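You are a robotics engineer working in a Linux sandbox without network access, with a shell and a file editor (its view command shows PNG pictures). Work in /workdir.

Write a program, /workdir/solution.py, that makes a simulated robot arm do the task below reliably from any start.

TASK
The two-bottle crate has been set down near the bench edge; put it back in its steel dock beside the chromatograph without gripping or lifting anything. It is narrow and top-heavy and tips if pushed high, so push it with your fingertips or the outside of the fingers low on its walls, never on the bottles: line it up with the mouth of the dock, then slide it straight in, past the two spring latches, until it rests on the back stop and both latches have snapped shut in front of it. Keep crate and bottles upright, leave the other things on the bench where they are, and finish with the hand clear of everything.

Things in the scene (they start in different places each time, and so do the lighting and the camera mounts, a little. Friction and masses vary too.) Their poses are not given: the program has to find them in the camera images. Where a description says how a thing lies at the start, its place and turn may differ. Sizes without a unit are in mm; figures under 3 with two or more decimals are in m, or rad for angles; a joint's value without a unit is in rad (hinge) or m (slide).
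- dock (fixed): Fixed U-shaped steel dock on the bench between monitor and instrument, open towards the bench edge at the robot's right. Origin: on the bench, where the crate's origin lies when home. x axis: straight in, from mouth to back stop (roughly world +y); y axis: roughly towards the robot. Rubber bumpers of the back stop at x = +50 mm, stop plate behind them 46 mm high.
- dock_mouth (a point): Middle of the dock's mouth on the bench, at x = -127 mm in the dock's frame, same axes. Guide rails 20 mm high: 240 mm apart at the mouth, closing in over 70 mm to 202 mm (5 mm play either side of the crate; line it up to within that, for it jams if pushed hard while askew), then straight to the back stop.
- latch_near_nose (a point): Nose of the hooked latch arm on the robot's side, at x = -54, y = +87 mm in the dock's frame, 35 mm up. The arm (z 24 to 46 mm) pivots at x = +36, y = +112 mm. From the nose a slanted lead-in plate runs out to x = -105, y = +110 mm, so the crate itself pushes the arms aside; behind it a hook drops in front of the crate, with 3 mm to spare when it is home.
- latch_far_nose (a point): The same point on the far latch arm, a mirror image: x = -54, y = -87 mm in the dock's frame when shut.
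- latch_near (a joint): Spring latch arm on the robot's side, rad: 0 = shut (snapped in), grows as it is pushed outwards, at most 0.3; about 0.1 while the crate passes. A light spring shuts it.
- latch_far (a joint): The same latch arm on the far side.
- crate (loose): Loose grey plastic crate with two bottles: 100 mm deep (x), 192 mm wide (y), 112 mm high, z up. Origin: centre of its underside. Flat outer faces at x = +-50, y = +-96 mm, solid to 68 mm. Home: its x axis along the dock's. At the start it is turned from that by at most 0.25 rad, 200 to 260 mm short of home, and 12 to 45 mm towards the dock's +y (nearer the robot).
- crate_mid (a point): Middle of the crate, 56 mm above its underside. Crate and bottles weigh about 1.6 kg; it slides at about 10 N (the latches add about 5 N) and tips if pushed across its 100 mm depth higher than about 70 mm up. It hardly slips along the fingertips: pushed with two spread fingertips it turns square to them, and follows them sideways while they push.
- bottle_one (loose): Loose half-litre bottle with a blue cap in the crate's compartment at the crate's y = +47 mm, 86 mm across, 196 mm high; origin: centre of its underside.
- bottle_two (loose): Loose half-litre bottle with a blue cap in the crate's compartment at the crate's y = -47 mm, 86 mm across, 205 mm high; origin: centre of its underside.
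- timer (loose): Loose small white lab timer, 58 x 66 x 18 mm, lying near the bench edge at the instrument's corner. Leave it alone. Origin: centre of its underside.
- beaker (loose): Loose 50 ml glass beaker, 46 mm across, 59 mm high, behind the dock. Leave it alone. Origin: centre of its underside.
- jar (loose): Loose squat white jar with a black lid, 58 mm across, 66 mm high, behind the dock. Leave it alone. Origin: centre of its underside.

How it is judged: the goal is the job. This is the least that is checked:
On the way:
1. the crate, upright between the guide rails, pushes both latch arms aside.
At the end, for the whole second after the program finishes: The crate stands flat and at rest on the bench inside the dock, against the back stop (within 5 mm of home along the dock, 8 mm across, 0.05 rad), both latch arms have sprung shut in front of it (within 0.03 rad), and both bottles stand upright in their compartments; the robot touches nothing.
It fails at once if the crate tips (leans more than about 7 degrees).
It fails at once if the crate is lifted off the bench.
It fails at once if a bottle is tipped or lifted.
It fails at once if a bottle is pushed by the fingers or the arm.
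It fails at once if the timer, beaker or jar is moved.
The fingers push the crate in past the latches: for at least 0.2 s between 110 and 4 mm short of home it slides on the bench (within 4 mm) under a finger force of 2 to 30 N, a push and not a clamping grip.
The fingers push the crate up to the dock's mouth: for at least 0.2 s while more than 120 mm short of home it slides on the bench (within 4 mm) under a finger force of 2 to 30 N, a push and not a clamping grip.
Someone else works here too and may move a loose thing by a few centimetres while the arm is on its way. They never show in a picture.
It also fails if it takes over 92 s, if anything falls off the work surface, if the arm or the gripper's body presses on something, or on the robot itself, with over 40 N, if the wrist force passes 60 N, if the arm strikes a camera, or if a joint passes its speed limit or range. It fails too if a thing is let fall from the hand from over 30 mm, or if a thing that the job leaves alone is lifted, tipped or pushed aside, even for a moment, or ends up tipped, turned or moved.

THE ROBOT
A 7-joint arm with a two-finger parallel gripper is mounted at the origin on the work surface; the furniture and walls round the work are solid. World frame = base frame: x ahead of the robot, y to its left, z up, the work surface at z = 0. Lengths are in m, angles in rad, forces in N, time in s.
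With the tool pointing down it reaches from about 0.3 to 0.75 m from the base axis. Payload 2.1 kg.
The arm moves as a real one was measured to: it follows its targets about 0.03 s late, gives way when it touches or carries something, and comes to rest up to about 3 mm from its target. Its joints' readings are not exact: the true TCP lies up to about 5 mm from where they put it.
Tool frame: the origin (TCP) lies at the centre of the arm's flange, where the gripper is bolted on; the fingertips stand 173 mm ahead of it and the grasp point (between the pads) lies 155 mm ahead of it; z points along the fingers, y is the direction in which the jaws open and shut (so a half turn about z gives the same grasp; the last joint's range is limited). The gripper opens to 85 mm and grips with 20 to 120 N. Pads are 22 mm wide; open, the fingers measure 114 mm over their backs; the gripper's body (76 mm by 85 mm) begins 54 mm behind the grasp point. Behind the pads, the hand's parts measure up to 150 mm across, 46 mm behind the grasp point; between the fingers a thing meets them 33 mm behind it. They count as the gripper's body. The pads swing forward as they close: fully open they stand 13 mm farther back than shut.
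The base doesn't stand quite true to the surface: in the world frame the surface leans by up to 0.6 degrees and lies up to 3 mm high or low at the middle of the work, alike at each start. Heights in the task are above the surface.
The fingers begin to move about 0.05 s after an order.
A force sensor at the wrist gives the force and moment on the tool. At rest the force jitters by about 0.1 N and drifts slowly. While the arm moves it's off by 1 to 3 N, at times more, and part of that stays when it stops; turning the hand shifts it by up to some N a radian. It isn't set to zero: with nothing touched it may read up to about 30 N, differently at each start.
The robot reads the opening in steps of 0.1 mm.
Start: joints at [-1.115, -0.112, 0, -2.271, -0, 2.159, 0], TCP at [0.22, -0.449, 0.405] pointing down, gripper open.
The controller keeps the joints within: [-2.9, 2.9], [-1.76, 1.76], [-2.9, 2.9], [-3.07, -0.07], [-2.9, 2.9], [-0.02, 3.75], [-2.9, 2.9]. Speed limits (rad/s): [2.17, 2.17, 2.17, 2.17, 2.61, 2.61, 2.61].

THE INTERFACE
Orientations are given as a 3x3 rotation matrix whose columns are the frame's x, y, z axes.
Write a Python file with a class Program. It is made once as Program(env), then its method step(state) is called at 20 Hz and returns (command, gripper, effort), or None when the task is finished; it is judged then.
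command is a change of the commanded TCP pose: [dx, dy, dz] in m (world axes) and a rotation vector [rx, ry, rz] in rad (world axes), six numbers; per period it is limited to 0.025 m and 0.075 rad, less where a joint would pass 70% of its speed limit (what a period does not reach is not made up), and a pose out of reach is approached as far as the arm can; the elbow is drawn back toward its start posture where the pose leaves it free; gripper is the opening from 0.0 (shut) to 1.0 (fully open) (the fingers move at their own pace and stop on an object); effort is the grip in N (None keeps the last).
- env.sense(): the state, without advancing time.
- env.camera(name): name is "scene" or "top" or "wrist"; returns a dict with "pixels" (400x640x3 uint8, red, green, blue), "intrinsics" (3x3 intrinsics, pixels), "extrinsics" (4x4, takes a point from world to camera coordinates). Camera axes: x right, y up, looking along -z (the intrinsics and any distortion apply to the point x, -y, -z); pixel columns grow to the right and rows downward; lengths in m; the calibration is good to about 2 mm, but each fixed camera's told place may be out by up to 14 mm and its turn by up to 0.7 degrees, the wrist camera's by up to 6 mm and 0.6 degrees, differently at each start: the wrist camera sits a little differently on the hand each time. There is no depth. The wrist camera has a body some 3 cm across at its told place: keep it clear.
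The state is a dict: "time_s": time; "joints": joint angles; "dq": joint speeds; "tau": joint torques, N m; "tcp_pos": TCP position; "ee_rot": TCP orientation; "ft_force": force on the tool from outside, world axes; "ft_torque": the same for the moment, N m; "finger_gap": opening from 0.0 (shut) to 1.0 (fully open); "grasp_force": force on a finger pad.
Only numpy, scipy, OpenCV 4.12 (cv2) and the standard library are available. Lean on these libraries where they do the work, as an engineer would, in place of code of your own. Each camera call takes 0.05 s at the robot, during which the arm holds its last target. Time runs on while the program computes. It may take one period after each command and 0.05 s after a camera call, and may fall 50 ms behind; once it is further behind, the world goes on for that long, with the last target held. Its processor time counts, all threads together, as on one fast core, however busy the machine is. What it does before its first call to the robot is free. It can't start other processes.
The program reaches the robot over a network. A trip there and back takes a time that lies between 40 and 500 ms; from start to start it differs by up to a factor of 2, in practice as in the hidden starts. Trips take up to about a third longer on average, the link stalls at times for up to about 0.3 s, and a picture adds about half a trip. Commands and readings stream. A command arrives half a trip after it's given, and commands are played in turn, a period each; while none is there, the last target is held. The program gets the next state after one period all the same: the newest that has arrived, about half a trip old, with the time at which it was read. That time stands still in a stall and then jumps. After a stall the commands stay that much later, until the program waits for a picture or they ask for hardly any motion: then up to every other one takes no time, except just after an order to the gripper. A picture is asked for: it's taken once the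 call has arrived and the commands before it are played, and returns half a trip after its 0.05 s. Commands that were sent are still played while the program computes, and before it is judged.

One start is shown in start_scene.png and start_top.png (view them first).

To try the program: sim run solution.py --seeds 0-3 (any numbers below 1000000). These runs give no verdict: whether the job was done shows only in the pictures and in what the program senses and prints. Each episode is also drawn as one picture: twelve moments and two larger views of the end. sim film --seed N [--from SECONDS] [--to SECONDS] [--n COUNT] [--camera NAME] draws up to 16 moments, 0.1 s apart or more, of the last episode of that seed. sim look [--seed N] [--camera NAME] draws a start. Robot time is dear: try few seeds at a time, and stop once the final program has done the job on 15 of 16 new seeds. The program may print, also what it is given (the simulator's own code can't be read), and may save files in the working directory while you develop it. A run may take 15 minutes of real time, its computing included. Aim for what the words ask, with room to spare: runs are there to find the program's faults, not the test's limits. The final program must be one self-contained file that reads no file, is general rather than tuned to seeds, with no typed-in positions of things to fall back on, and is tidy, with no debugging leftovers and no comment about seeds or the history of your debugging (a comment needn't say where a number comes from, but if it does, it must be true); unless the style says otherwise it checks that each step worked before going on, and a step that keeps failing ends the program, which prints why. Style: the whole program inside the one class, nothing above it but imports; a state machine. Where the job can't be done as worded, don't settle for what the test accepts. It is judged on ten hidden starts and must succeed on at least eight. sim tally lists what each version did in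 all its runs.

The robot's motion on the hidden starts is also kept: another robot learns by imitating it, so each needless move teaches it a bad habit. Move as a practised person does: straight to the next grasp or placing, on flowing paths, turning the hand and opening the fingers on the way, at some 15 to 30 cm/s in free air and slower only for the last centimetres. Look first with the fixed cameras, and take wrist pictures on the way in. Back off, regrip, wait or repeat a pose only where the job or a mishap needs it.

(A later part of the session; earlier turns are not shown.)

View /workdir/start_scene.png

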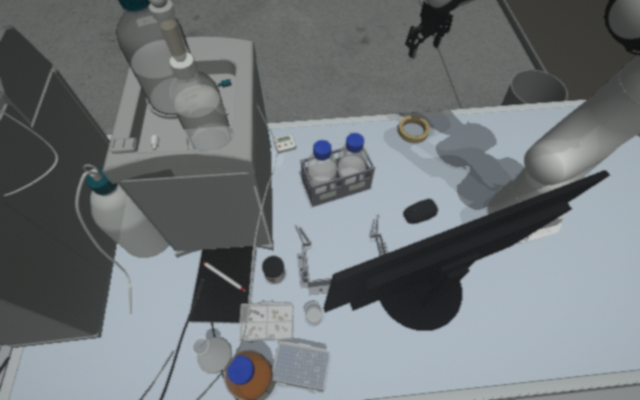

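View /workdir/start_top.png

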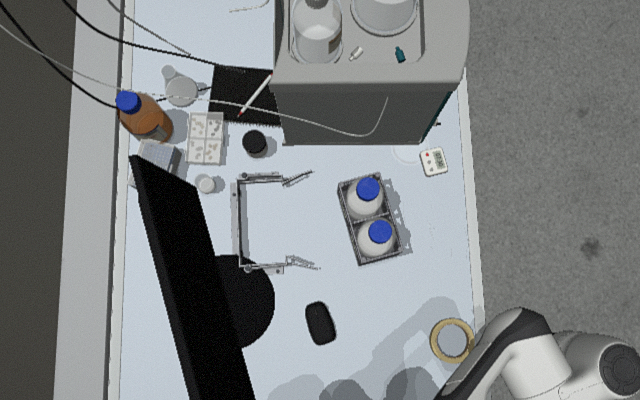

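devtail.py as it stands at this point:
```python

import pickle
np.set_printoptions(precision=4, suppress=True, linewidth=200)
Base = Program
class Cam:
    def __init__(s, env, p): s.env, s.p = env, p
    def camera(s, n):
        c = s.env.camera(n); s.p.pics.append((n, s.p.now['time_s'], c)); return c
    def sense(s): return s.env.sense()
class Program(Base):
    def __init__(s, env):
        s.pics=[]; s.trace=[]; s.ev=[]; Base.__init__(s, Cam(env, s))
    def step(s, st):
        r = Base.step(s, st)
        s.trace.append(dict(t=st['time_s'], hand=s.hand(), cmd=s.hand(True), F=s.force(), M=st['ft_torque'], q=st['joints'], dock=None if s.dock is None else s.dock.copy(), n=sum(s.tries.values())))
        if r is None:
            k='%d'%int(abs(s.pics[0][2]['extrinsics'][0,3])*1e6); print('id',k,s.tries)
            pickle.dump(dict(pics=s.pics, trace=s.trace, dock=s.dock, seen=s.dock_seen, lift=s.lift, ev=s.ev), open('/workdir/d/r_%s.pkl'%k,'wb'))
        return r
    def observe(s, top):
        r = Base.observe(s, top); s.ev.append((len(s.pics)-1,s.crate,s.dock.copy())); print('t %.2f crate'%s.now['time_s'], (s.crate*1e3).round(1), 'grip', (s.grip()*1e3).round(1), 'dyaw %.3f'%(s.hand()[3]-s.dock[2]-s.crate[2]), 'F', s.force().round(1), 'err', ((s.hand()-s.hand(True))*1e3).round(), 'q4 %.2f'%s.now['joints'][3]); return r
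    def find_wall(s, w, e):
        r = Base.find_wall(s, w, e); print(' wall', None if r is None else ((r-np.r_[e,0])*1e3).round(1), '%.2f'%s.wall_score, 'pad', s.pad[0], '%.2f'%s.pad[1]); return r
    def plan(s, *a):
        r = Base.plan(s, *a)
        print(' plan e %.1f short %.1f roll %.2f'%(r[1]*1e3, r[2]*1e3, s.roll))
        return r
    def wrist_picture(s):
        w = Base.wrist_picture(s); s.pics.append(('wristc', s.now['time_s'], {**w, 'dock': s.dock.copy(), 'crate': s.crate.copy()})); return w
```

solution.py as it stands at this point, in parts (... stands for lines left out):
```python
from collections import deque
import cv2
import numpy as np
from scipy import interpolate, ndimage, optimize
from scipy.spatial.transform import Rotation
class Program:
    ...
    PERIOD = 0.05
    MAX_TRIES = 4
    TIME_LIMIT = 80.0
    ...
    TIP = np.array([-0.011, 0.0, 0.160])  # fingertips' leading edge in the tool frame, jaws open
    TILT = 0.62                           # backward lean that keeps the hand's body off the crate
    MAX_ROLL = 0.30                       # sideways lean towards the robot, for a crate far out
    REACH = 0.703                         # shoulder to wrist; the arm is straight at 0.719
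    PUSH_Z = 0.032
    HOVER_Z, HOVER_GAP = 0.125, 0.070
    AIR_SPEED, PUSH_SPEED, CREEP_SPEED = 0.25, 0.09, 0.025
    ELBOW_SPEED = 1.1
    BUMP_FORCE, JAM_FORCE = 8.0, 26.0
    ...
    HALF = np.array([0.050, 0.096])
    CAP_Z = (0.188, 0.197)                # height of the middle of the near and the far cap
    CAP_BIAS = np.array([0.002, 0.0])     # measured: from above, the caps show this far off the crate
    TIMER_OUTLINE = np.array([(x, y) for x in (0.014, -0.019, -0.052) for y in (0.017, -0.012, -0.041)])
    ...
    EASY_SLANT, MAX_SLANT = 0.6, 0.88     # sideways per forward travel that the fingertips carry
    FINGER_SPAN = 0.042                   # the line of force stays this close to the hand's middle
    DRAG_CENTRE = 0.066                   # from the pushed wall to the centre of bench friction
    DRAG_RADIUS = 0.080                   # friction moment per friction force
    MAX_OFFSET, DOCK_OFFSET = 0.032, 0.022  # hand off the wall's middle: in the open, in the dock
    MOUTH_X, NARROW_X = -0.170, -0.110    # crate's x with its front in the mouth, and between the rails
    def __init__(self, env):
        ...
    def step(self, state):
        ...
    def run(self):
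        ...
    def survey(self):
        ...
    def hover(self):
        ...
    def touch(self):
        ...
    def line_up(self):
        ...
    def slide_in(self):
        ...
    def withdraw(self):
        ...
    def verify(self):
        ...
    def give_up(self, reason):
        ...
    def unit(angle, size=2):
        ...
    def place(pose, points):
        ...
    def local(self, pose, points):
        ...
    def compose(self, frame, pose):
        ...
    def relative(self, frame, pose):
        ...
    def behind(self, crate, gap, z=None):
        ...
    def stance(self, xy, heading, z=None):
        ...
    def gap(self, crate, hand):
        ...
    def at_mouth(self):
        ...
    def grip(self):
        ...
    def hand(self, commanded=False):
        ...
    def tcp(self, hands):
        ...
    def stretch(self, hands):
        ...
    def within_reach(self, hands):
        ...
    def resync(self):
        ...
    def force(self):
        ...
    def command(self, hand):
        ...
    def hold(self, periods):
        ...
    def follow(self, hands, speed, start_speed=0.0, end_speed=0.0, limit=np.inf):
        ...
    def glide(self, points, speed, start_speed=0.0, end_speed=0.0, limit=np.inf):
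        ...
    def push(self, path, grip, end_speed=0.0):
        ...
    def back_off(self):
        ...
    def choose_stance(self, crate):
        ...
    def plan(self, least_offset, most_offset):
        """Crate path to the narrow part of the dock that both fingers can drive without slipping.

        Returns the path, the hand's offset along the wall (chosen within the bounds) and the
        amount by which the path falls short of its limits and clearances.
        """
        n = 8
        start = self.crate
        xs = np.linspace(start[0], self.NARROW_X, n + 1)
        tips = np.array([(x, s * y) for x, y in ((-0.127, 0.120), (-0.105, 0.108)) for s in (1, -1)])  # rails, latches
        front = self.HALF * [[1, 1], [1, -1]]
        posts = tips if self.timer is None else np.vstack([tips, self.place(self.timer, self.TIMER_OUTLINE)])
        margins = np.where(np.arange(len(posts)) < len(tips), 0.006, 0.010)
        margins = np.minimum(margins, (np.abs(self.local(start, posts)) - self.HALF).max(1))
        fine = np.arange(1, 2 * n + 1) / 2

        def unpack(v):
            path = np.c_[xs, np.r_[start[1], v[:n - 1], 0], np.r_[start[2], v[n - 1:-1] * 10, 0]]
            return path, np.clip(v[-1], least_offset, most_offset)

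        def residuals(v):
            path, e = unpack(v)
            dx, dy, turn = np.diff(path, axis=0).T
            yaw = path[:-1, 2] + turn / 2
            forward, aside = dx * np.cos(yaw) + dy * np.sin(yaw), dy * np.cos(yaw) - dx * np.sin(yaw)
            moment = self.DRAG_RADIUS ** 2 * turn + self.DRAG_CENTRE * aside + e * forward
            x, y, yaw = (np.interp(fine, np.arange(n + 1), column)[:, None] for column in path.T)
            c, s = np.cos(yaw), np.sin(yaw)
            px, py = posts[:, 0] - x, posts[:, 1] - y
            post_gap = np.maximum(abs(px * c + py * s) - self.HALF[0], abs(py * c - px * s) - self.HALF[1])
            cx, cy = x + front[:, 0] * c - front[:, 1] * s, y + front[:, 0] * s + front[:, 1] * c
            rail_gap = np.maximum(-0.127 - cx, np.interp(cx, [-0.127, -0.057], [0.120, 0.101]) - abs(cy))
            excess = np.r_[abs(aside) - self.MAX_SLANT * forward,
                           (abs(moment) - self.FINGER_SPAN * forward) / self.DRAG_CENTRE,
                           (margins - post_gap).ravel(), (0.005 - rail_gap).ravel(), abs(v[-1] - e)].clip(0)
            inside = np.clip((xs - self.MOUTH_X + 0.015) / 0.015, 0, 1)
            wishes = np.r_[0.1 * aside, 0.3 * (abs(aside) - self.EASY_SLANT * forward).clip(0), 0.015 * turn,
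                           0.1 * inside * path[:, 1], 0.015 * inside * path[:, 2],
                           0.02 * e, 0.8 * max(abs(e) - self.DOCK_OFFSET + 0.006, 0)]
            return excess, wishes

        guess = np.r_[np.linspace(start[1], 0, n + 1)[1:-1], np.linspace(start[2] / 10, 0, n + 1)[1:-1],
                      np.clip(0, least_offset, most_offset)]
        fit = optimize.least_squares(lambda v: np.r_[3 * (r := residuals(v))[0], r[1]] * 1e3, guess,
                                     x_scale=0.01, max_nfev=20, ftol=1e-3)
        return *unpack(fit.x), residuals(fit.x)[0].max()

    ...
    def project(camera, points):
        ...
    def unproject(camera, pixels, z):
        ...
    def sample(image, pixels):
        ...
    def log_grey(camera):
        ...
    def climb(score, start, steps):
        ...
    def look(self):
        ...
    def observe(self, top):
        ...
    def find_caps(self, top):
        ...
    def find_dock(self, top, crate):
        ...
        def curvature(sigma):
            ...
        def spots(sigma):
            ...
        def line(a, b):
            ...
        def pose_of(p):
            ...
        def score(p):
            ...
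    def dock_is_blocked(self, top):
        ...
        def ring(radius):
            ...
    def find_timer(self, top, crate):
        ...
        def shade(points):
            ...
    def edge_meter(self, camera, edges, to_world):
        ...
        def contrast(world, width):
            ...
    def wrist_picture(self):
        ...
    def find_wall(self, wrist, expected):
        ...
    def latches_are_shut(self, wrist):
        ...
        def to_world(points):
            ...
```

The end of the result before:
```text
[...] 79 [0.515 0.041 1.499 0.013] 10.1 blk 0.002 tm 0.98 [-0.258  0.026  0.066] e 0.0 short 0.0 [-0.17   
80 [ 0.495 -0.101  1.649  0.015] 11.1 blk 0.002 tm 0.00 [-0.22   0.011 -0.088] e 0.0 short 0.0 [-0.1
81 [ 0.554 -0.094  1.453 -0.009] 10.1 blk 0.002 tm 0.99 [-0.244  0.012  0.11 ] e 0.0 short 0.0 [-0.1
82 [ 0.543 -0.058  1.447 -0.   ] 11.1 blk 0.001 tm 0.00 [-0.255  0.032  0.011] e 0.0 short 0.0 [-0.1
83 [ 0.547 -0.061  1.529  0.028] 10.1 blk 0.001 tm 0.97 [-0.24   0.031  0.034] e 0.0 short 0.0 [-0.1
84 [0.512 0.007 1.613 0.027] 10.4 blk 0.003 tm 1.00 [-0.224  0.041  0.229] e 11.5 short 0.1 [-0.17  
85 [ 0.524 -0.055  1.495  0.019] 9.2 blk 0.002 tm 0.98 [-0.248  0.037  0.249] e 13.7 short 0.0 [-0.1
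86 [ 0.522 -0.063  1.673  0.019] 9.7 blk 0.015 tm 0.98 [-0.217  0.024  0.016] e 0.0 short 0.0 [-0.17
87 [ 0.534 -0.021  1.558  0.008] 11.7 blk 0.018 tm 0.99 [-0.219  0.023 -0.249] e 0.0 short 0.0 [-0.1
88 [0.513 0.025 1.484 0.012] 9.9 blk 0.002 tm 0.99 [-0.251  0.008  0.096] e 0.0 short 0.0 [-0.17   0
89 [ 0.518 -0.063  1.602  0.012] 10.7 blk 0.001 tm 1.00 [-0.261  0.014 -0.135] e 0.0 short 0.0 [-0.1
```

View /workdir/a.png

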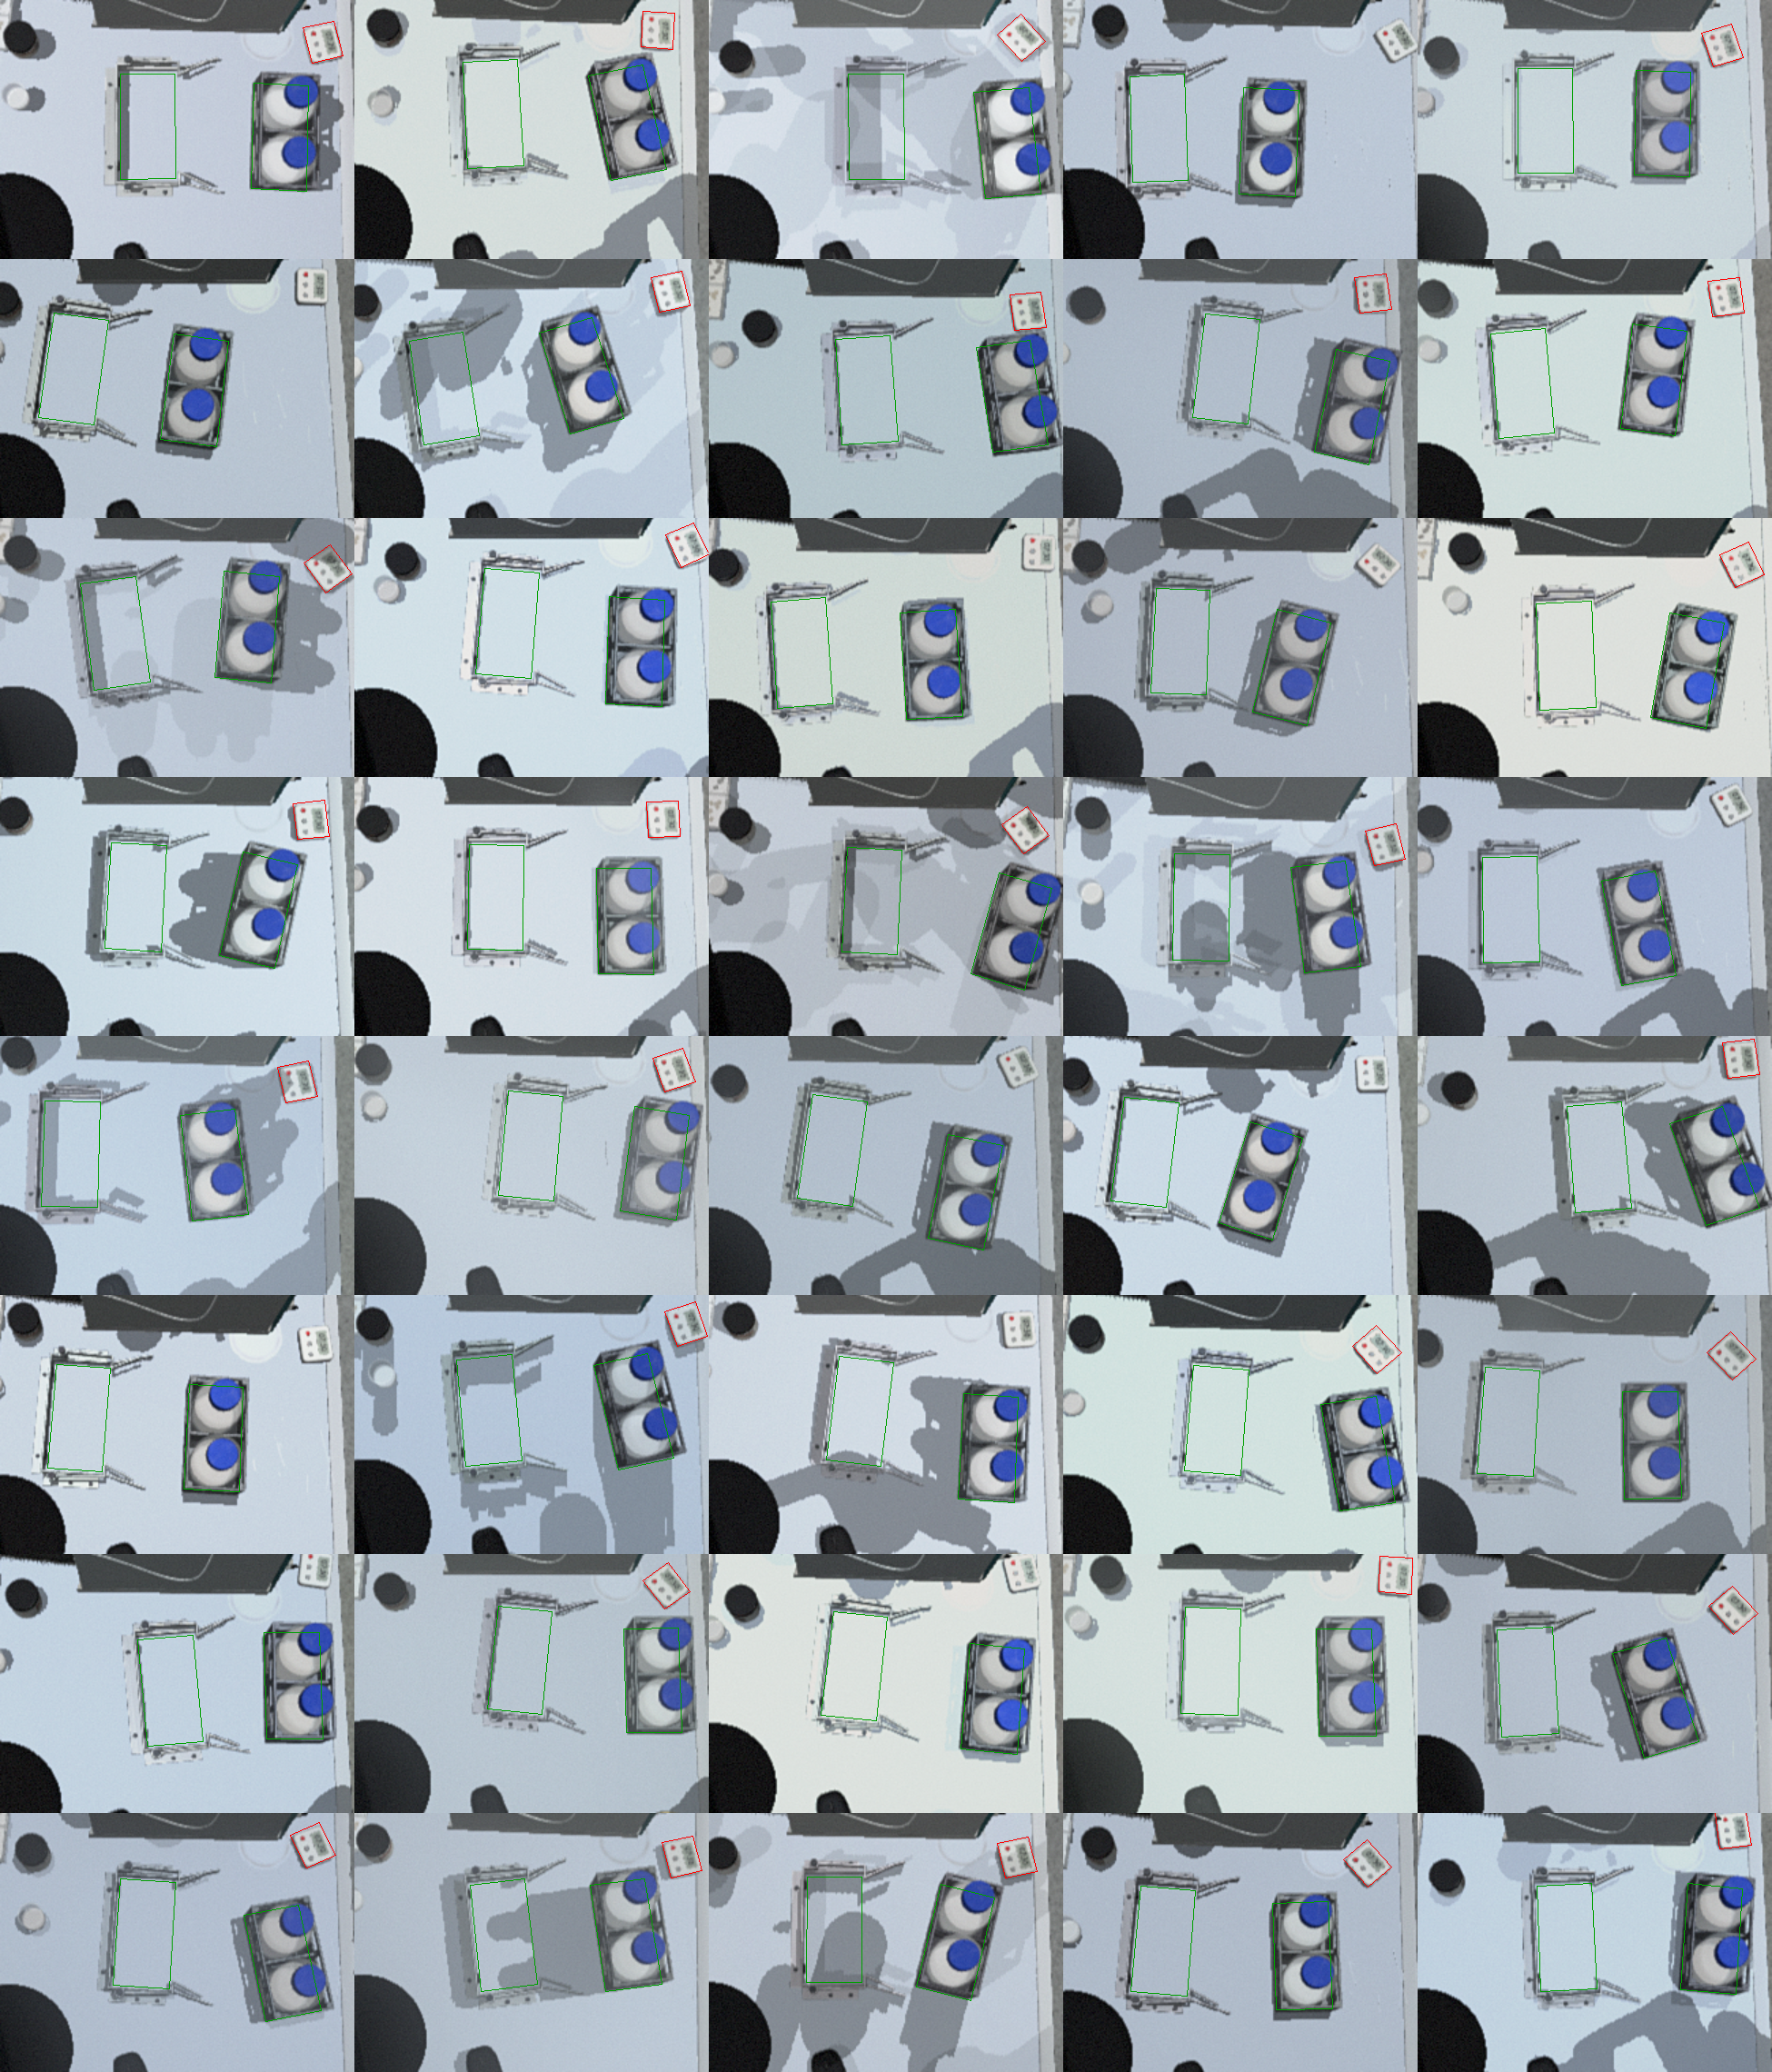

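```bash
cd /workdir; cat ed1.py > ed.py; cat >> ed.py <<'E'
s=re.sub(r'\n +self\.(dock_score|block_score|timer_score|wall_score|pad) = .*','',s)
a=s.index("        guess = np.r_[");b=s.index("        return *unpack")
s=s[:a]+'''        left = np.interp(xs[1:-1], [start[0], max(self.MOUTH_X + 0.01, start[0] + 0.04)], [1, 0])
        guess = np.r_[start[1] * left, start[2] / 10 * left, np.clip(0.05 * start[2], least_offset, most_offset)]
        fit = optimize.least_squares(lambda v: 1e3 * np.concatenate(residuals(v, 3.0)), guess,
                                     x_scale=0.01, max_nfev=25, ftol=1e-3)
'''+s[b:]
rep("def residuals(v):","def residuals(v, strictness=1.0):");rep("return excess, wishes","return strictness * excess, wishes")
open('solution.py','w').write(s)
E
python3 ed.py; sed -i "s/, '%.2f'%s.wall_score, 'pad', s.pad\[0\], '%.2f'%s.pad\[1\]//" devtail.py; cat > t11.py <<'E'
import numpy as np,time
from solution import Program
np.set_printoptions(precision=3,suppress=True,linewidth=220)
P=Program(None);g=np.random.default_rng(1);S=np.c_[g.uniform(-.26,-.2,400),g.uniform(.012,.045,400),g.uniform(-.25,.25,400)];R=[];t=time.time()
for s in S:
    P.crate=s;p,e,sh=P.plan(-.032,.032);R.append((e*1e3,sh*1e3,*[np.interp(-.17,p[:,0],c)*1e3 for c in p.T[1:]]))
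R=np.array(R);print((time.time()-t)/400,np.percentile(R,[0,5,50,95,100],axis=0));print(np.c_[S,R][(R[:,1]>1)|(R[:,0]<-3)])
E
OMP_NUM_THREADS=1 python3 t11.py; cat solution.py
```

```text
0.044463750720024106 [[ -3.682   0.      0.447 -49.75 ]
 [  0.      0.      1.936 -40.746]
 [  0.      0.      4.821  -4.879]
 [ 17.791   0.065  13.432  42.759]
 [ 32.      3.598  18.647 157.955]]
[[ -0.203   0.044  -0.013  20.332   1.199  13.613 -19.434]
 [ -0.202   0.036  -0.097  -3.682   0.002  10.513 -29.365]
 [ -0.202   0.036   0.25   25.986   1.503  18.568 157.955]
 [ -0.202   0.042   0.137  32.      1.035  17.159  84.857]
 [ -0.202   0.042   0.22   32.      3.598  18.647  91.626]
 [ -0.202   0.038   0.199  32.      1.367  17.18   90.76 ]]
from collections import deque

import cv2
import numpy as np
from scipy import interpolate, ndimage, optimize
from scipy.spatial.transform import Rotation


class Program:
    """Pushes the two-bottle crate into its dock with two spread fingertips.

    survey -> hover -> touch -> line_up -> slide_in -> withdraw -> verify

    The top camera says where the crate is relative to the dock; the wrist camera ties that to
    the robot's frame. A planar pose is (x, y, yaw). A hand pose is (x, y, z, heading, tilt, roll) of
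    the point midway between the fingertips' leading edges. Units: m, rad, N, s.
    """

    PERIOD = 0.05
    MAX_TRIES = 4
    TIME_LIMIT = 80.0

    # Hand
    TIP = np.array([-0.011, 0.0, 0.160])  # fingertips' leading edge in the tool frame, jaws open
    TILT = 0.62                           # backward lean that keeps the hand's body off the crate
    MAX_ROLL = 0.30                       # sideways lean towards the robot, for a crate far out
    REACH = 0.703                         # shoulder to wrist; the arm is straight at 0.719
    PUSH_Z = 0.032
    HOVER_Z, HOVER_GAP = 0.125, 0.070
    AIR_SPEED, PUSH_SPEED, CREEP_SPEED = 0.25, 0.09, 0.025
    ELBOW_SPEED = 1.1
    BUMP_FORCE, JAM_FORCE = 8.0, 26.0

    # Crate
    HALF = np.array([0.050, 0.096])
    CAP_Z = (0.188, 0.197)                # height of the middle of the near and the far cap
    CAP_BIAS = np.array([0.002, 0.0])     # measured: from above, the caps show this far off the crate

    TIMER_OUTLINE = np.array([(x, y) for x in (0.014, -0.019, -0.052) for y in (0.017, -0.012, -0.041)])

    # Pushing model
    EASY_SLANT, MAX_SLANT = 0.6, 0.88     # sideways per forward travel that the fingertips carry
    FINGER_SPAN = 0.042                   # the line of force stays this close to the hand's middle
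    DRAG_CENTRE = 0.066                   # from the pushed wall to the centre of bench friction
    DRAG_RADIUS = 0.080                   # friction moment per friction force
    MAX_OFFSET, DOCK_OFFSET = 0.032, 0.022  # hand off the wall's middle: in the open, in the dock
    MOUTH_X, NARROW_X = -0.170, -0.110    # crate's x with its front in the mouth, and between the rails

    def __init__(self, env):
        cv2.setNumThreads(1)
        self.env = env
        self.now = None           # latest robot state
        self.stale = 0            # periods for which that state has not changed
        self.position = self.rotation = None  # commanded TCP pose
        self.force_zero = np.zeros(3)
        self.forces = deque(maxlen=13)  # latest forces while moving
        self.lift = 0.0           # height of the bench as the top camera sees it
        self.dock_seen = None     # dock in the top camera's version of the world
        self.dock = None          # dock in the robot's frame
        self.crate = None         # crate in the dock's frame
        self.timer = None         # timer in the dock's frame, its origin at the red button
        self.bench = 0.0          # height of the bench in the robot's frame
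        self.offset = 0.0         # where along the wall the hand pushes
        self.roll = 0.0
        self.tries = {}
        self.machine = self.run()

    # ------------------------------------------------------------------ state machine

    def step(self, state):
        unchanged = self.now is not None and state["time_s"] <= self.now["time_s"]
        self.stale = self.stale + 1 if unchanged else 0
        self.now = state
        command = next(self.machine, None)
        return None if command is None else (command, 1.0, None)

    def run(self):
        """Each state yields commands and returns the next state, or None at the end."""
        self.position, self.rotation = self.now["tcp_pos"].copy(), self.now["ee_rot"].copy()
        state = self.survey
        while state is not None:
            name = state.__name__
            self.tries[name] = self.tries.get(name, 0) + 1
            if self.tries[name] > self.MAX_TRIES or self.now["time_s"] > self.TIME_LIMIT:
                yield from self.give_up(f"'{name}' keeps failing")
                return
            state = yield from state()

    def survey(self):
        """Finds crate and dock from above and makes sure that the dock is empty."""
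        top = self.env.camera("top")
        crate = self.find_caps(top)
        dock = None if crate is None else self.find_dock(top, crate)
        if dock is None:
            print("survey: the crate or the dock was not found")
            yield from self.hold(2)
            return self.survey
        self.dock_seen, self.lift = dock[:3], dock[3]
        self.dock = self.dock_seen.copy()
        if self.dock_is_blocked(top):
            return (yield from self.give_up("something that must be left alone stands in the dock"))
        self.observe(top)
        return self.hover

    def hover(self):
        """Flies to just behind the crate and measures it with the wrist camera."""
        crate = self.compose(self.dock, self.crate)
        self.choose_stance(crate)
        goal = self.within_reach(self.behind(crate, self.HOVER_GAP, self.HOVER_Z))
        start = self.hand(commanded=True)
        via = (start + goal) / 2
        via[:2] -= max(self.HOVER_GAP - self.gap(crate, via), 0) * self.unit(crate[2])
        yield from self.glide([via, goal], self.AIR_SPEED)
        if not self.look():
            return self.hover
        expected = self.compose(self.dock, self.crate)
        found = self.find_wall(self.wrist_picture(), expected)
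        self.resync()
        if found is None:
            print("hover: the wrist camera does not see the crate's wall")
            return self.hover
        self.dock[2] = (self.dock_seen[2] + found[2] - self.crate[2]) / 2  # both cameras are equally unsure of yaw
        self.dock[:2] += found[:2] - self.place(self.dock, self.crate[:2])
        self.bench = np.clip(found[3], -0.008, 0.008)
        if not self.choose_stance(self.compose(self.dock, self.crate)):
            return (yield from self.give_up("there is no room to steer the crate into the mouth"))
        return self.touch

    def touch(self):
        """Swoops down to the wall and checks that the crate has not been moved meanwhile."""
        expected = self.crate
        crate = self.compose(self.dock, expected)
        self.force_zero = self.now["ft_force"].copy()
        depth = max(self.gap(crate, self.hand(commanded=True)), 0.03)
        swoop = [self.behind(crate, depth), self.behind(crate, 0.012)]
        clear = ((yield from self.glide(swoop, 0.18, end_speed=0.06, limit=self.BUMP_FORCE)) and
                 (yield from self.glide([self.behind(crate, 0.0)], 0.06, 0.06, limit=self.JAM_FORCE)))
        seen = self.look()
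        moved = np.abs(self.crate - expected) > [0.006, 0.005, 0.05]
        if not (clear and seen) or moved.any():
            print("touch: the crate is not where it was")
            yield from self.back_off()
            return self.hover
        return self.slide_in if self.at_mouth() else self.line_up

    def line_up(self):
        """Steers the crate into the mouth, square to the dock and on its centre line."""
        grip = self.grip()
        path, _, _ = self.plan(grip[1], grip[1])
        ahead = path[path[:, 0] < self.MOUTH_X - 0.003]
        check = [np.interp(self.MOUTH_X, path[:, 0], column) for column in path.T]
        free = yield from self.push(np.vstack([ahead, check]), grip)
        seen = self.look()
        if not (free and seen) or abs(self.grip()[1]) > self.DOCK_OFFSET:
            print("line_up: setting the fingers anew")
            yield from self.back_off()
            return self.hover
        return self.slide_in if self.at_mouth() else self.line_up

    def slide_in(self):
        """Takes out what is left of the misalignment and pushes home, gently at the end."""
        grip = self.grip()
        near = -0.008
        path = [self.crate]
        if self.crate[0] < self.NARROW_X - 0.005:
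            path = self.plan(grip[1], grip[1])[0]
        if path[-1][0] < near - 0.005:
            x = np.linspace(path[-1][0], near, 6)[1:]
            path = np.vstack([path, np.c_[x, 0 * x, 0 * x]])
            if not (yield from self.push(path, grip, self.CREEP_SPEED)):
                print("slide_in: the crate jams")
                return self.withdraw
        firm = np.clip(np.median(self.forces) + 5.0 * self.tries["slide_in"], 10.0, self.JAM_FORCE)
        goal = self.hand(commanded=True)
        goal[:2] += 0.035 * self.unit(self.dock[2])
        yield from self.glide([goal], self.CREEP_SPEED, self.CREEP_SPEED, self.CREEP_SPEED, firm)
        yield from self.hold(2)
        return self.withdraw

    def withdraw(self):
        yield from self.back_off()
        return self.verify

    def verify(self):
        """Checks that the crate is home with both latches shut."""
        yield from self.hold(1)
        home = self.look() and (np.abs(self.crate) < [0.006, 0.008, 0.05]).all()
        if home and self.latches_are_shut(self.wrist_picture()):
            print("done: the crate is home and both latches are shut")
            return None
        print("verify: a latch is not seen shut" if home else "verify: the crate is not home")
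        return self.hover

    def give_up(self, reason):
        print("stopped:", reason)
        if self.hand(commanded=True)[2] < self.HOVER_Z / 2:
            yield from self.back_off()

    # ------------------------------------------------------------------ planar geometry

    @staticmethod
    def unit(angle, size=2):
        return np.array([np.cos(angle), np.sin(angle), 0.0])[:size]

    @staticmethod
    def place(pose, points):
        """Takes points from the frame of a planar pose to its parent frame."""
        points = np.array(points, float)
        c, s = np.cos(pose[2]), np.sin(pose[2])
        points[..., :2] = points[..., :2] @ np.array([[c, s], [-s, c]]) + pose[:2]
        return points

    def local(self, pose, points):
        return self.place([0, 0, -pose[2]], np.asarray(points) - pose[:2])

    def compose(self, frame, pose):
        return np.r_[self.place(frame, pose[:2]), frame[2] + pose[2]]

    def relative(self, frame, pose):
        return np.r_[self.local(frame, pose[:2]), pose[2] - frame[2]]

    def behind(self, crate, gap, z=None):
        """Hand pose facing the crate's rear wall, at pushing height unless told otherwise."""
        return self.stance(self.place(crate, [-self.HALF[0] - gap, self.offset]), crate[2], z)

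    def stance(self, xy, heading, z=None):
        low = self.PUSH_Z + 0.03 * self.roll
        return np.r_[xy, self.bench + (low if z is None else z), heading, self.TILT, self.roll]

    def gap(self, crate, hand):
        return -self.HALF[0] - self.local(crate, hand[:2])[0]

    def at_mouth(self):
        return self.crate[0] > self.MOUTH_X - 0.015

    def grip(self):
        """Where the fingertips are in the crate's frame."""
        return self.local(self.compose(self.dock, self.crate), self.hand()[:2])

    # ------------------------------------------------------------------ motion

    def hand(self, commanded=False):
        p, r = (self.position, self.rotation) if commanded else (self.now["tcp_pos"], self.now["ee_rot"])
        heading, roll, tilt = Rotation.from_matrix(r * [-1, 1, -1]).as_euler("ZXY")
        return np.r_[p + r @ self.TIP, heading, -tilt, -roll]

    def tcp(self, hands):
        """TCP position and orientation for one hand pose or several."""
        rotation = Rotation.from_euler("ZXY", hands[..., [3, 5, 4]] * [1, -1, -1]).as_matrix() * [-1, 1, -1]
        return hands[..., :3] - rotation @ self.TIP, rotation

    def stretch(self, hands):
        """Distance from the arm's shoulder to its wrist."""
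        position, rotation = self.tcp(hands)
        axis = rotation[..., 2]
        span = position - 0.107 * axis - [0, 0, 0.333]
        along = (span * axis).sum(-1)
        return np.hypot(along, np.sqrt((span ** 2).sum(-1) - along ** 2) - 0.088)

    def within_reach(self, hands):
        """Shifts hand poses sideways, towards the robot, as far as the arm's reach demands."""
        hands = hands.copy()
        for _ in range(8):
            excess = np.maximum(self.stretch(hands) - self.REACH, 0)
            hands[..., 0] -= excess * np.sin(hands[..., 3])
            hands[..., 1] += excess * np.cos(hands[..., 3])
        return hands

    def resync(self):
        """At rest in free air: forgets any commanded motion that the controller has cut off."""
        if (np.abs(self.hand() - self.hand(commanded=True)) > np.repeat([0.005, 0.02], 3)).any():
            self.position, self.rotation = self.now["tcp_pos"].copy(), self.now["ee_rot"].copy()

    def force(self):
        return self.now["ft_force"] - self.force_zero

    def command(self, hand):
        """The change of TCP pose that leads to a hand pose."""
        position, rotation = self.tcp(hand)
        change = np.r_[position - self.position, Rotation.from_matrix(rotation @ self.rotation.T).as_rotvec()]
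        self.position, self.rotation = position, rotation
        return change

    def hold(self, periods):
        for _ in range(periods):
            yield np.zeros(6)

    def follow(self, hands, speed, start_speed=0.0, end_speed=0.0, limit=np.inf):
        """Runs along closely spaced hand poses; returns False if the force passes the limit."""
        elbow = 2 * np.arccos(np.minimum(self.stretch(hands) / 0.7194, 1))
        travel = np.linalg.norm(np.diff(hands, axis=0) * [1, 1, 1, 0.1, 0.2, 0.2], axis=1)
        arc = np.r_[0, np.cumsum(np.maximum(travel, np.abs(np.diff(elbow)) * speed / self.ELBOW_SPEED))]
        acceleration = 0.15 + 1.8 * speed
        done, v = 0.0, start_speed
        while done < arc[-1]:
            self.forces.append(np.linalg.norm(self.force()))
            if self.forces[-1] > limit:
                return False
            if self.stale > 1 and speed <= self.CREEP_SPEED:  # do not feel for the stop on old readings
                yield np.zeros(6)
                continue
            gain = acceleration * self.PERIOD
            braking = np.sqrt(end_speed ** 2 + gain ** 2 / 4 + 2 * acceleration * (arc[-1] - done)) - gain / 2
            v = min(speed, v + gain, max(braking, end_speed, 0.005))
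            done += v * self.PERIOD
            yield self.command(np.array([np.interp(done, arc, column) for column in hands.T]))
< truncated lines 318-380 >
...residuals(v, strictness=1.0):
            path, e = unpack(v)
            dx, dy, turn = np.diff(path, axis=0).T
            yaw = path[:-1, 2] + turn / 2
            forward, aside = dx * np.cos(yaw) + dy * np.sin(yaw), dy * np.cos(yaw) - dx * np.sin(yaw)
            moment = self.DRAG_RADIUS ** 2 * turn + self.DRAG_CENTRE * aside + e * forward
            x, y, yaw = (np.interp(fine, np.arange(n + 1), column)[:, None] for column in path.T)
            c, s = np.cos(yaw), np.sin(yaw)
            px, py = posts[:, 0] - x, posts[:, 1] - y
            post_gap = np.maximum(abs(px * c + py * s) - self.HALF[0], abs(py * c - px * s) - self.HALF[1])
            cx, cy = x + front[:, 0] * c - front[:, 1] * s, y + front[:, 0] * s + front[:, 1] * c
            rail_gap = np.maximum(-0.127 - cx, np.interp(cx, [-0.127, -0.057], [0.120, 0.101]) - abs(cy))
            excess = np.r_[abs(aside) - self.MAX_SLANT * forward,
                           (abs(moment) - self.FINGER_SPAN * forward) / self.DRAG_CENTRE,
                           (margins - post_gap).ravel(), (0.005 - rail_gap).ravel(), abs(v[-1] - e)].clip(0)
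            inside = np.clip((xs - self.MOUTH_X + 0.015) / 0.015, 0, 1)
            wishes = np.r_[0.1 * aside, 0.3 * (abs(aside) - self.EASY_SLANT * forward).clip(0), 0.015 * turn,
                           0.1 * inside * path[:, 1], 0.015 * inside * path[:, 2],
                           0.02 * e, 0.8 * max(abs(e) - self.DOCK_OFFSET + 0.006, 0)]
            return strictness * excess, wishes

        left = np.interp(xs[1:-1], [start[0], max(self.MOUTH_X + 0.01, start[0] + 0.04)], [1, 0])
        guess = np.r_[start[1] * left, start[2] / 10 * left, np.clip(0.05 * start[2], least_offset, most_offset)]
        fit = optimize.least_squares(lambda v: 1e3 * np.concatenate(residuals(v, 3.0)), guess,
                                     x_scale=0.01, max_nfev=25, ftol=1e-3)
        return *unpack(fit.x), residuals(fit.x)[0].max()

    # ------------------------------------------------------------------ vision

    @staticmethod
    def project(camera, points):
        p = np.asarray(points) @ camera["extrinsics"][:3, :3].T + camera["extrinsics"][:3, 3]
        p = (p * [1, -1, -1]) @ camera["intrinsics"].T
        return p[..., :2] / p[..., 2:]

    @staticmethod
    def unproject(camera, pixels, z):
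        mount = np.linalg.inv(camera["extrinsics"])
        ray = np.insert(np.asarray(pixels, float), 2, 1, axis=-1) @ np.linalg.inv(camera["intrinsics"]).T
        ray = (ray * [1, -1, -1]) @ mount[:3, :3].T
        return (mount[:3, 3] + ray * (z - mount[2, 3]) / ray[..., 2:])[..., :2]

    @staticmethod
    def sample(image, pixels):
        return ndimage.map_coordinates(image, [pixels[..., 1], pixels[..., 0]], order=1, mode="nearest")

    @staticmethod
    def log_grey(camera):
        return np.log(cv2.cvtColor(camera["pixels"], cv2.COLOR_RGB2GRAY).astype(np.float32) + 30)

    @staticmethod
    def climb(score, start, steps):
        """Local maximum of a score: the place and the value."""
        simplex = start + np.vstack([np.zeros(len(steps)), np.diag(steps)])
        fit = optimize.minimize(lambda p: -score(p), start, method="Nelder-Mead",
                                options=dict(initial_simplex=simplex, xatol=5e-4, fatol=1e-3, maxfev=160))
        return fit.x, -fit.fun

    def look(self):
        """Takes a top picture and a robot state that is as new as it."""
        top = self.env.camera("top")
        self.now = self.env.sense()
        return self.observe(top)

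    def observe(self, top):
        """Updates crate and timer from a top picture; False if the crate is not in it."""
        crate = self.find_caps(top)
        if crate is None:
            print("the bottle caps are not in sight")
            return False
        self.crate = self.relative(self.dock_seen, crate)
        timer = self.find_timer(top, crate)
        if timer is not None:
            timer = self.relative(self.dock_seen, timer)
            if self.timer is None or np.linalg.norm(timer[:2] - self.timer[:2]) > 0.005:
                self.timer = timer  # otherwise keep the first view, which the arm did not shade
        return True

    def find_caps(self, top):
        """Crate pose from the pair of blue caps."""
        rgb = top["pixels"].astype(np.float32)
        blue = (rgb[..., 2] - np.maximum(rgb[..., 0], rgb[..., 1])) / (rgb[..., 2] + 10)
        _, _, stats, centres = cv2.connectedComponentsWithStats(np.uint8(blue > 0.25))
        area = stats[:, cv2.CC_STAT_AREA]
        caps = centres[(area > 330) & (area < 700)]
        for near in self.unproject(top, caps, self.CAP_Z[0] + self.lift):
            for far in self.unproject(top, caps, self.CAP_Z[1] + self.lift):
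                d = far - near
                if abs(np.linalg.norm(d) - 0.094) < 0.012 and d[0] > 0:
                    return np.r_[(near + far) / 2 - self.CAP_BIAS, np.arctan2(d[0], -d[1])]
        return None

    def find_dock(self, top, crate):
        """Dock pose and bench height, from its dark pins and screws and its thin plates."""
        grey = self.log_grey(top)

        def curvature(sigma):
            g = cv2.GaussianBlur(grey, (0, 0), sigma)
            return [cv2.Sobel(g, cv2.CV_32F, *order, ksize=1) * k for order, k in (((2, 0), 1), ((1, 1), 0.25), ((0, 2), 1))]

        def spots(sigma):
            uu, uv, vv = curvature(sigma)
            return np.tanh(((uu + vv) / 2 - 1.3 * np.hypot((uu - vv) / 2, uv)).clip(0) * sigma ** 2 / 0.08)

        def line(a, b):
            return np.linspace(a, b, 2 + int(np.linalg.norm(np.subtract(a, b)) / 8))

        across, _, along = (np.tanh(c / 0.2) for c in curvature(0.6))
        cues = [  # feature image, weight, points in the dock's frame in mm
            (spots(1.7), 1.5, [(35.5, 112, 53), (35.5, -112, 53)]),
            (spots(1.1), 1.0, [(69, 75, 4), (69, -75, 4), (6, 120, 4), (-30, 120, 4)]),
            (across, -0.12, np.r_[line((55, -104, 46), (55, 104, 46)), line((-54, 90, 46), (-54, 106, 46)),
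                                  line((-54, -90, 46), (-54, -106, 46))]),
            (along, -0.08, np.r_[line((20, -112, 46), (-52, -109, 46)), line((-57, -88.5, 46), (-105, -110, 46))]),
            (along, 0.12, np.r_[line((-66, 106, 10), (-125, 122, 10)), line((-60, 91.5, 35), (-103, 111, 35)),
                                line((45, -101, 10), (-50, -101, 10)), line((-57, -87, 35), (-103, -107.5, 35))])]
        cues = [(image, weight, np.array(points) / 1e3) for image, weight, points in cues]

        reach = 28
        padded = [np.pad(cv2.dilate(weight * image, np.ones((2, 2))), 100) for image, weight, _ in cues]
        candidates = []
        for yaw in crate[2] + np.arange(-0.33, 0.331, 0.015):
            pose = np.r_[self.place([*crate[:2], yaw], [0.23, -0.03]), yaw]
            votes = np.zeros((2 * reach + 1, 2 * reach + 1), np.float32)
            for image, (_, _, points) in zip(padded, cues):
                for u, v in np.int32(self.project(top, self.place(pose, points)) + 101):
                    votes += image[v - reach:v + reach + 1, u - reach:u + reach + 1]
            _, vote, _, at = cv2.minMaxLoc(votes)
            candidates.append((vote, yaw, *(self.project(top, [*pose[:2], 0.03]) + at - reach)))
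        _, yaw, u, v = max(candidates)

        def pose_of(p):
            return np.r_[self.unproject(top, [u + 400 * p[0], v + 400 * p[1]], 0.03 + p[3]), p[2:]]

        def score(p):
            pose = pose_of(p)
            return sum(weight * self.sample(image, self.project(top, self.place(pose, points) + [0, 0, pose[3]])).sum()
                       for image, weight, points in cues)

        fit, value = self.climb(score, np.array([0, 0, yaw, 0]), [0.0015, 0.0015, 0.012, 0.02])
        return pose_of(fit) if value > 5.0 else None

    def dock_is_blocked(self, top):
        """Whether a round thing, the beaker or the jar, stands where the crate has to go."""
        smooth = cv2.GaussianBlur(np.log(top["pixels"].astype(np.float32) + 30), (0, 0), 0.7)
        grid = np.mgrid[-0.08:0.033:0.002, -0.08:0.081:0.002, 0.04:0.041].reshape(3, -1).T
        centres = np.int32(self.project(top, self.place(self.dock_seen, grid) + [0, 0, self.lift]) + 0.5)
        metre = top["intrinsics"][0, 0] / (np.linalg.inv(top["extrinsics"])[2, 3] - 0.04)
        rays = np.array([self.unit(a) for a in np.arange(16) * np.pi / 8])

        def ring(radius):
            pixels = centres[:, None] + np.int32(np.round(rays * radius * metre))
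            return smooth[pixels[..., 1], pixels[..., 0]]

        best = 0.0
        for inner, outer in ((0.014, (0.021, 0.025)), (0.022, (0.031, 0.035))):
            top_face = ring(inner)
            colour = top_face.mean(1, keepdims=True)
            around = np.array([ring(r) for r in outer]) - colour
            outline = np.abs(around).max((0, 3)).min(1)
            darkness = around.mean(3).max((0, 2))
            shadow = (darkness > 0.2) & (darkness < 0.75)
            best = max(best, (outline - top_face.std(1).max(-1))[~shadow].max(initial=0))
        return best > 0.04

    def find_timer(self, top, crate):
        """Pose of the timer if it is near the crate, found by its red button."""
        rgb = top["pixels"].astype(np.float32)
        red = (rgb[..., 0] - np.maximum(rgb[..., 1], rgb[..., 2])) / (rgb[..., 0] + 10)
        _, _, stats, centres = cv2.connectedComponentsWithStats(np.uint8(red > 0.3))
        z = 0.018 + self.lift
        buttons = self.unproject(top, centres[1:][stats[1:, cv2.CC_STAT_AREA] > 2], z)
        poses = [(*button, yaw) for button in buttons if np.linalg.norm(button - crate[:2]) < 0.23
                 for yaw in np.arange(0, 2 * np.pi, 0.1)]
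        if not poses:
            return None
        grey = self.log_grey(top)

        def shade(points):
            face = np.insert(np.array(points) / 1e3, 2, z, axis=1)
            return self.sample(grey, self.project(top, [self.place(pose, face) for pose in poses]))

        # The two grey buttons and the display, in mm from the red button, are darker than the case beside them.
        dark = [(-18, 0), (-36, 0)] * 2 + [(x, -21) for x in (0, -12, -24, -36)] + [(x, -30) for x in (-6, -30)]
        pale = [(-18, 8), (-36, 8), (-9, 0), (-27, 0)] + [(x, -10) for x in (0, -12, -24, -36)] + [(-6, -38), (-30, -38)]
        contrast = np.tanh((shade(pale) - shade(dark)) / 0.1).mean(1)
        return np.array(poses[contrast.argmax()]) if contrast.max() > 0.5 else None

    def edge_meter(self, camera, edges, to_world):
        """Model points along edges, and a function that rates their contrast at trial places.

        An edge is (start, end, direction to its brighter side, number of points), in mm.
        """
        points = np.vstack([np.linspace(a, b, n) for a, b, _, n in edges]) / 1e3
        ways = np.vstack([[way] * n for _, _, way, n in edges]) / 1e3
        alongs = np.vstack([[np.subtract(b, a)] * n for a, b, _, n in edges]) / 1e5
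        here, bright, further = (self.project(camera, to_world(points + d)) for d in (0, ways, alongs))
        across = (further - here)[:, ::-1] * [1, -1]
        across *= (np.sign((across * (bright - here)).sum(1)) / np.linalg.norm(across, axis=1))[:, None]
        grey = self.log_grey(camera)

        def contrast(world, width):
            pixels = self.project(camera, world)
            step = self.sample(grey, pixels + width * across) - self.sample(grey, pixels - width * across)
            return np.tanh(step / 0.4).mean(-1)

        return points, contrast

    def wrist_picture(self):
        """A wrist picture, the camera's place corrected by where it shows the finger pads."""
        wrist = dict(self.env.camera("wrist"))
        self.now = self.env.sense()
        rotation, position = self.now["ee_rot"], self.now["tcp_pos"]
        edges = [edge for s in (1, -1) for edge in (
            ((-5, 42.5 * s, 160), (6, 42.5 * s, 160), (0, 0, 1), 6),
            ((-11, 42.5 * s, 130), (-11, 42.5 * s, 153), (-1, 0, 0), 6))]
        edges.append(((11, 42.5, 132), (11, 42.5, 153), (1, 0, 0), 6))
        points, contrast = self.edge_meter(wrist, edges, lambda p: position + p @ rotation.T)
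        pads = position + points @ rotation.T
        shifts = np.mgrid[(slice(-0.009, 0.0091, 0.0012),) * 3].reshape(3, -1).T
        shift = shifts[contrast(pads + shifts[:, None], 2.0).argmax()]
        shift, value = self.climb(lambda d: contrast(pads + d, 1.0), shift, [0.001] * 3)
        if value > 0.4:
            wrist["extrinsics"] = wrist["extrinsics"].copy()
            wrist["extrinsics"][:3, 3] += wrist["extrinsics"][:3, :3] @ shift
        return wrist

    def find_wall(self, wrist, expected):
        """Crate pose and bench height, from the outline, labels and windows of its rear wall."""
        edges = [((-90, 0), (90, 0), (0, -1), 12)]
        for s in (1, -1):
            edges += [((96 * s, 8), (96 * s, 108), (s, 0), 8),
                      ((21 * s, 28), (21 * s, 48), (s, 0), 4), ((73 * s, 28), (73 * s, 48), (-s, 0), 4),
                      ((26 * s, 23.5), (68 * s, 23.5), (0, 1), 5), ((26 * s, 52.5), (68 * s, 52.5), (0, -1), 5),
                      ((10 * s, 99.5), (35 * s, 99.5), (0, -1), 3)]
        edges = [((-50, *a), (-50, *b), (0, *way), n) for a, b, way, n in edges]
        points, contrast = self.edge_meter(wrist, edges, lambda p: self.place(expected, p))
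        shifts = np.mgrid[-0.04:0.041:0.0025, -0.04:0.041:0.0025, -0.005:0.006:0.005].reshape(3, -1).T
        shift = shifts[contrast(self.place(expected, points) + shifts[:, None], 2.5).argmax()]
        pose = np.r_[expected[:2] + shift[:2], expected[2], shift[2]]
        for width in (2.0, 1.0):
            pose, value = self.climb(lambda p: contrast(self.place(p, points) + [0, 0, p[3]], width),
                                     pose, width * np.array([0.001, 0.001, 0.008, -0.003]))
        return pose if value > 0.3 else None

    def latches_are_shut(self, wrist):
        """Whether both lead-in plates fit the picture better shut than held open by the crate."""
        crate = self.find_wall(wrist, self.compose(self.dock, self.crate))
        if crate is None:
            return False

        def to_world(points):
            return self.place(crate, points - [0, self.crate[1], -crate[3]])

        angles = np.arange(-0.05, 0.16, 0.005)
        for s in (1, -1):
            edges = [((-58, 88 * s, 46), (-102, 107.5 * s, 46), (0, 0, 1), 12),
                     ((-80, 98 * s, 24), (-102, 107.5 * s, 24), (0, 0, -1), 4),
                     ((-105, 109 * s, 28), (-105, 109 * s, 44), (-1, 0, 0), 3)]
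            points, contrast = self.edge_meter(wrist, edges, to_world)
            pivot = np.array([0.036, 0.112 * s, 0.0])
            swung = np.array([self.place([*pivot[:2], -s * angle], points - pivot) for angle in angles])
            if angles[contrast(to_world(swung), 1.2).argmax()] > 0.055:
                return False
        return True
```

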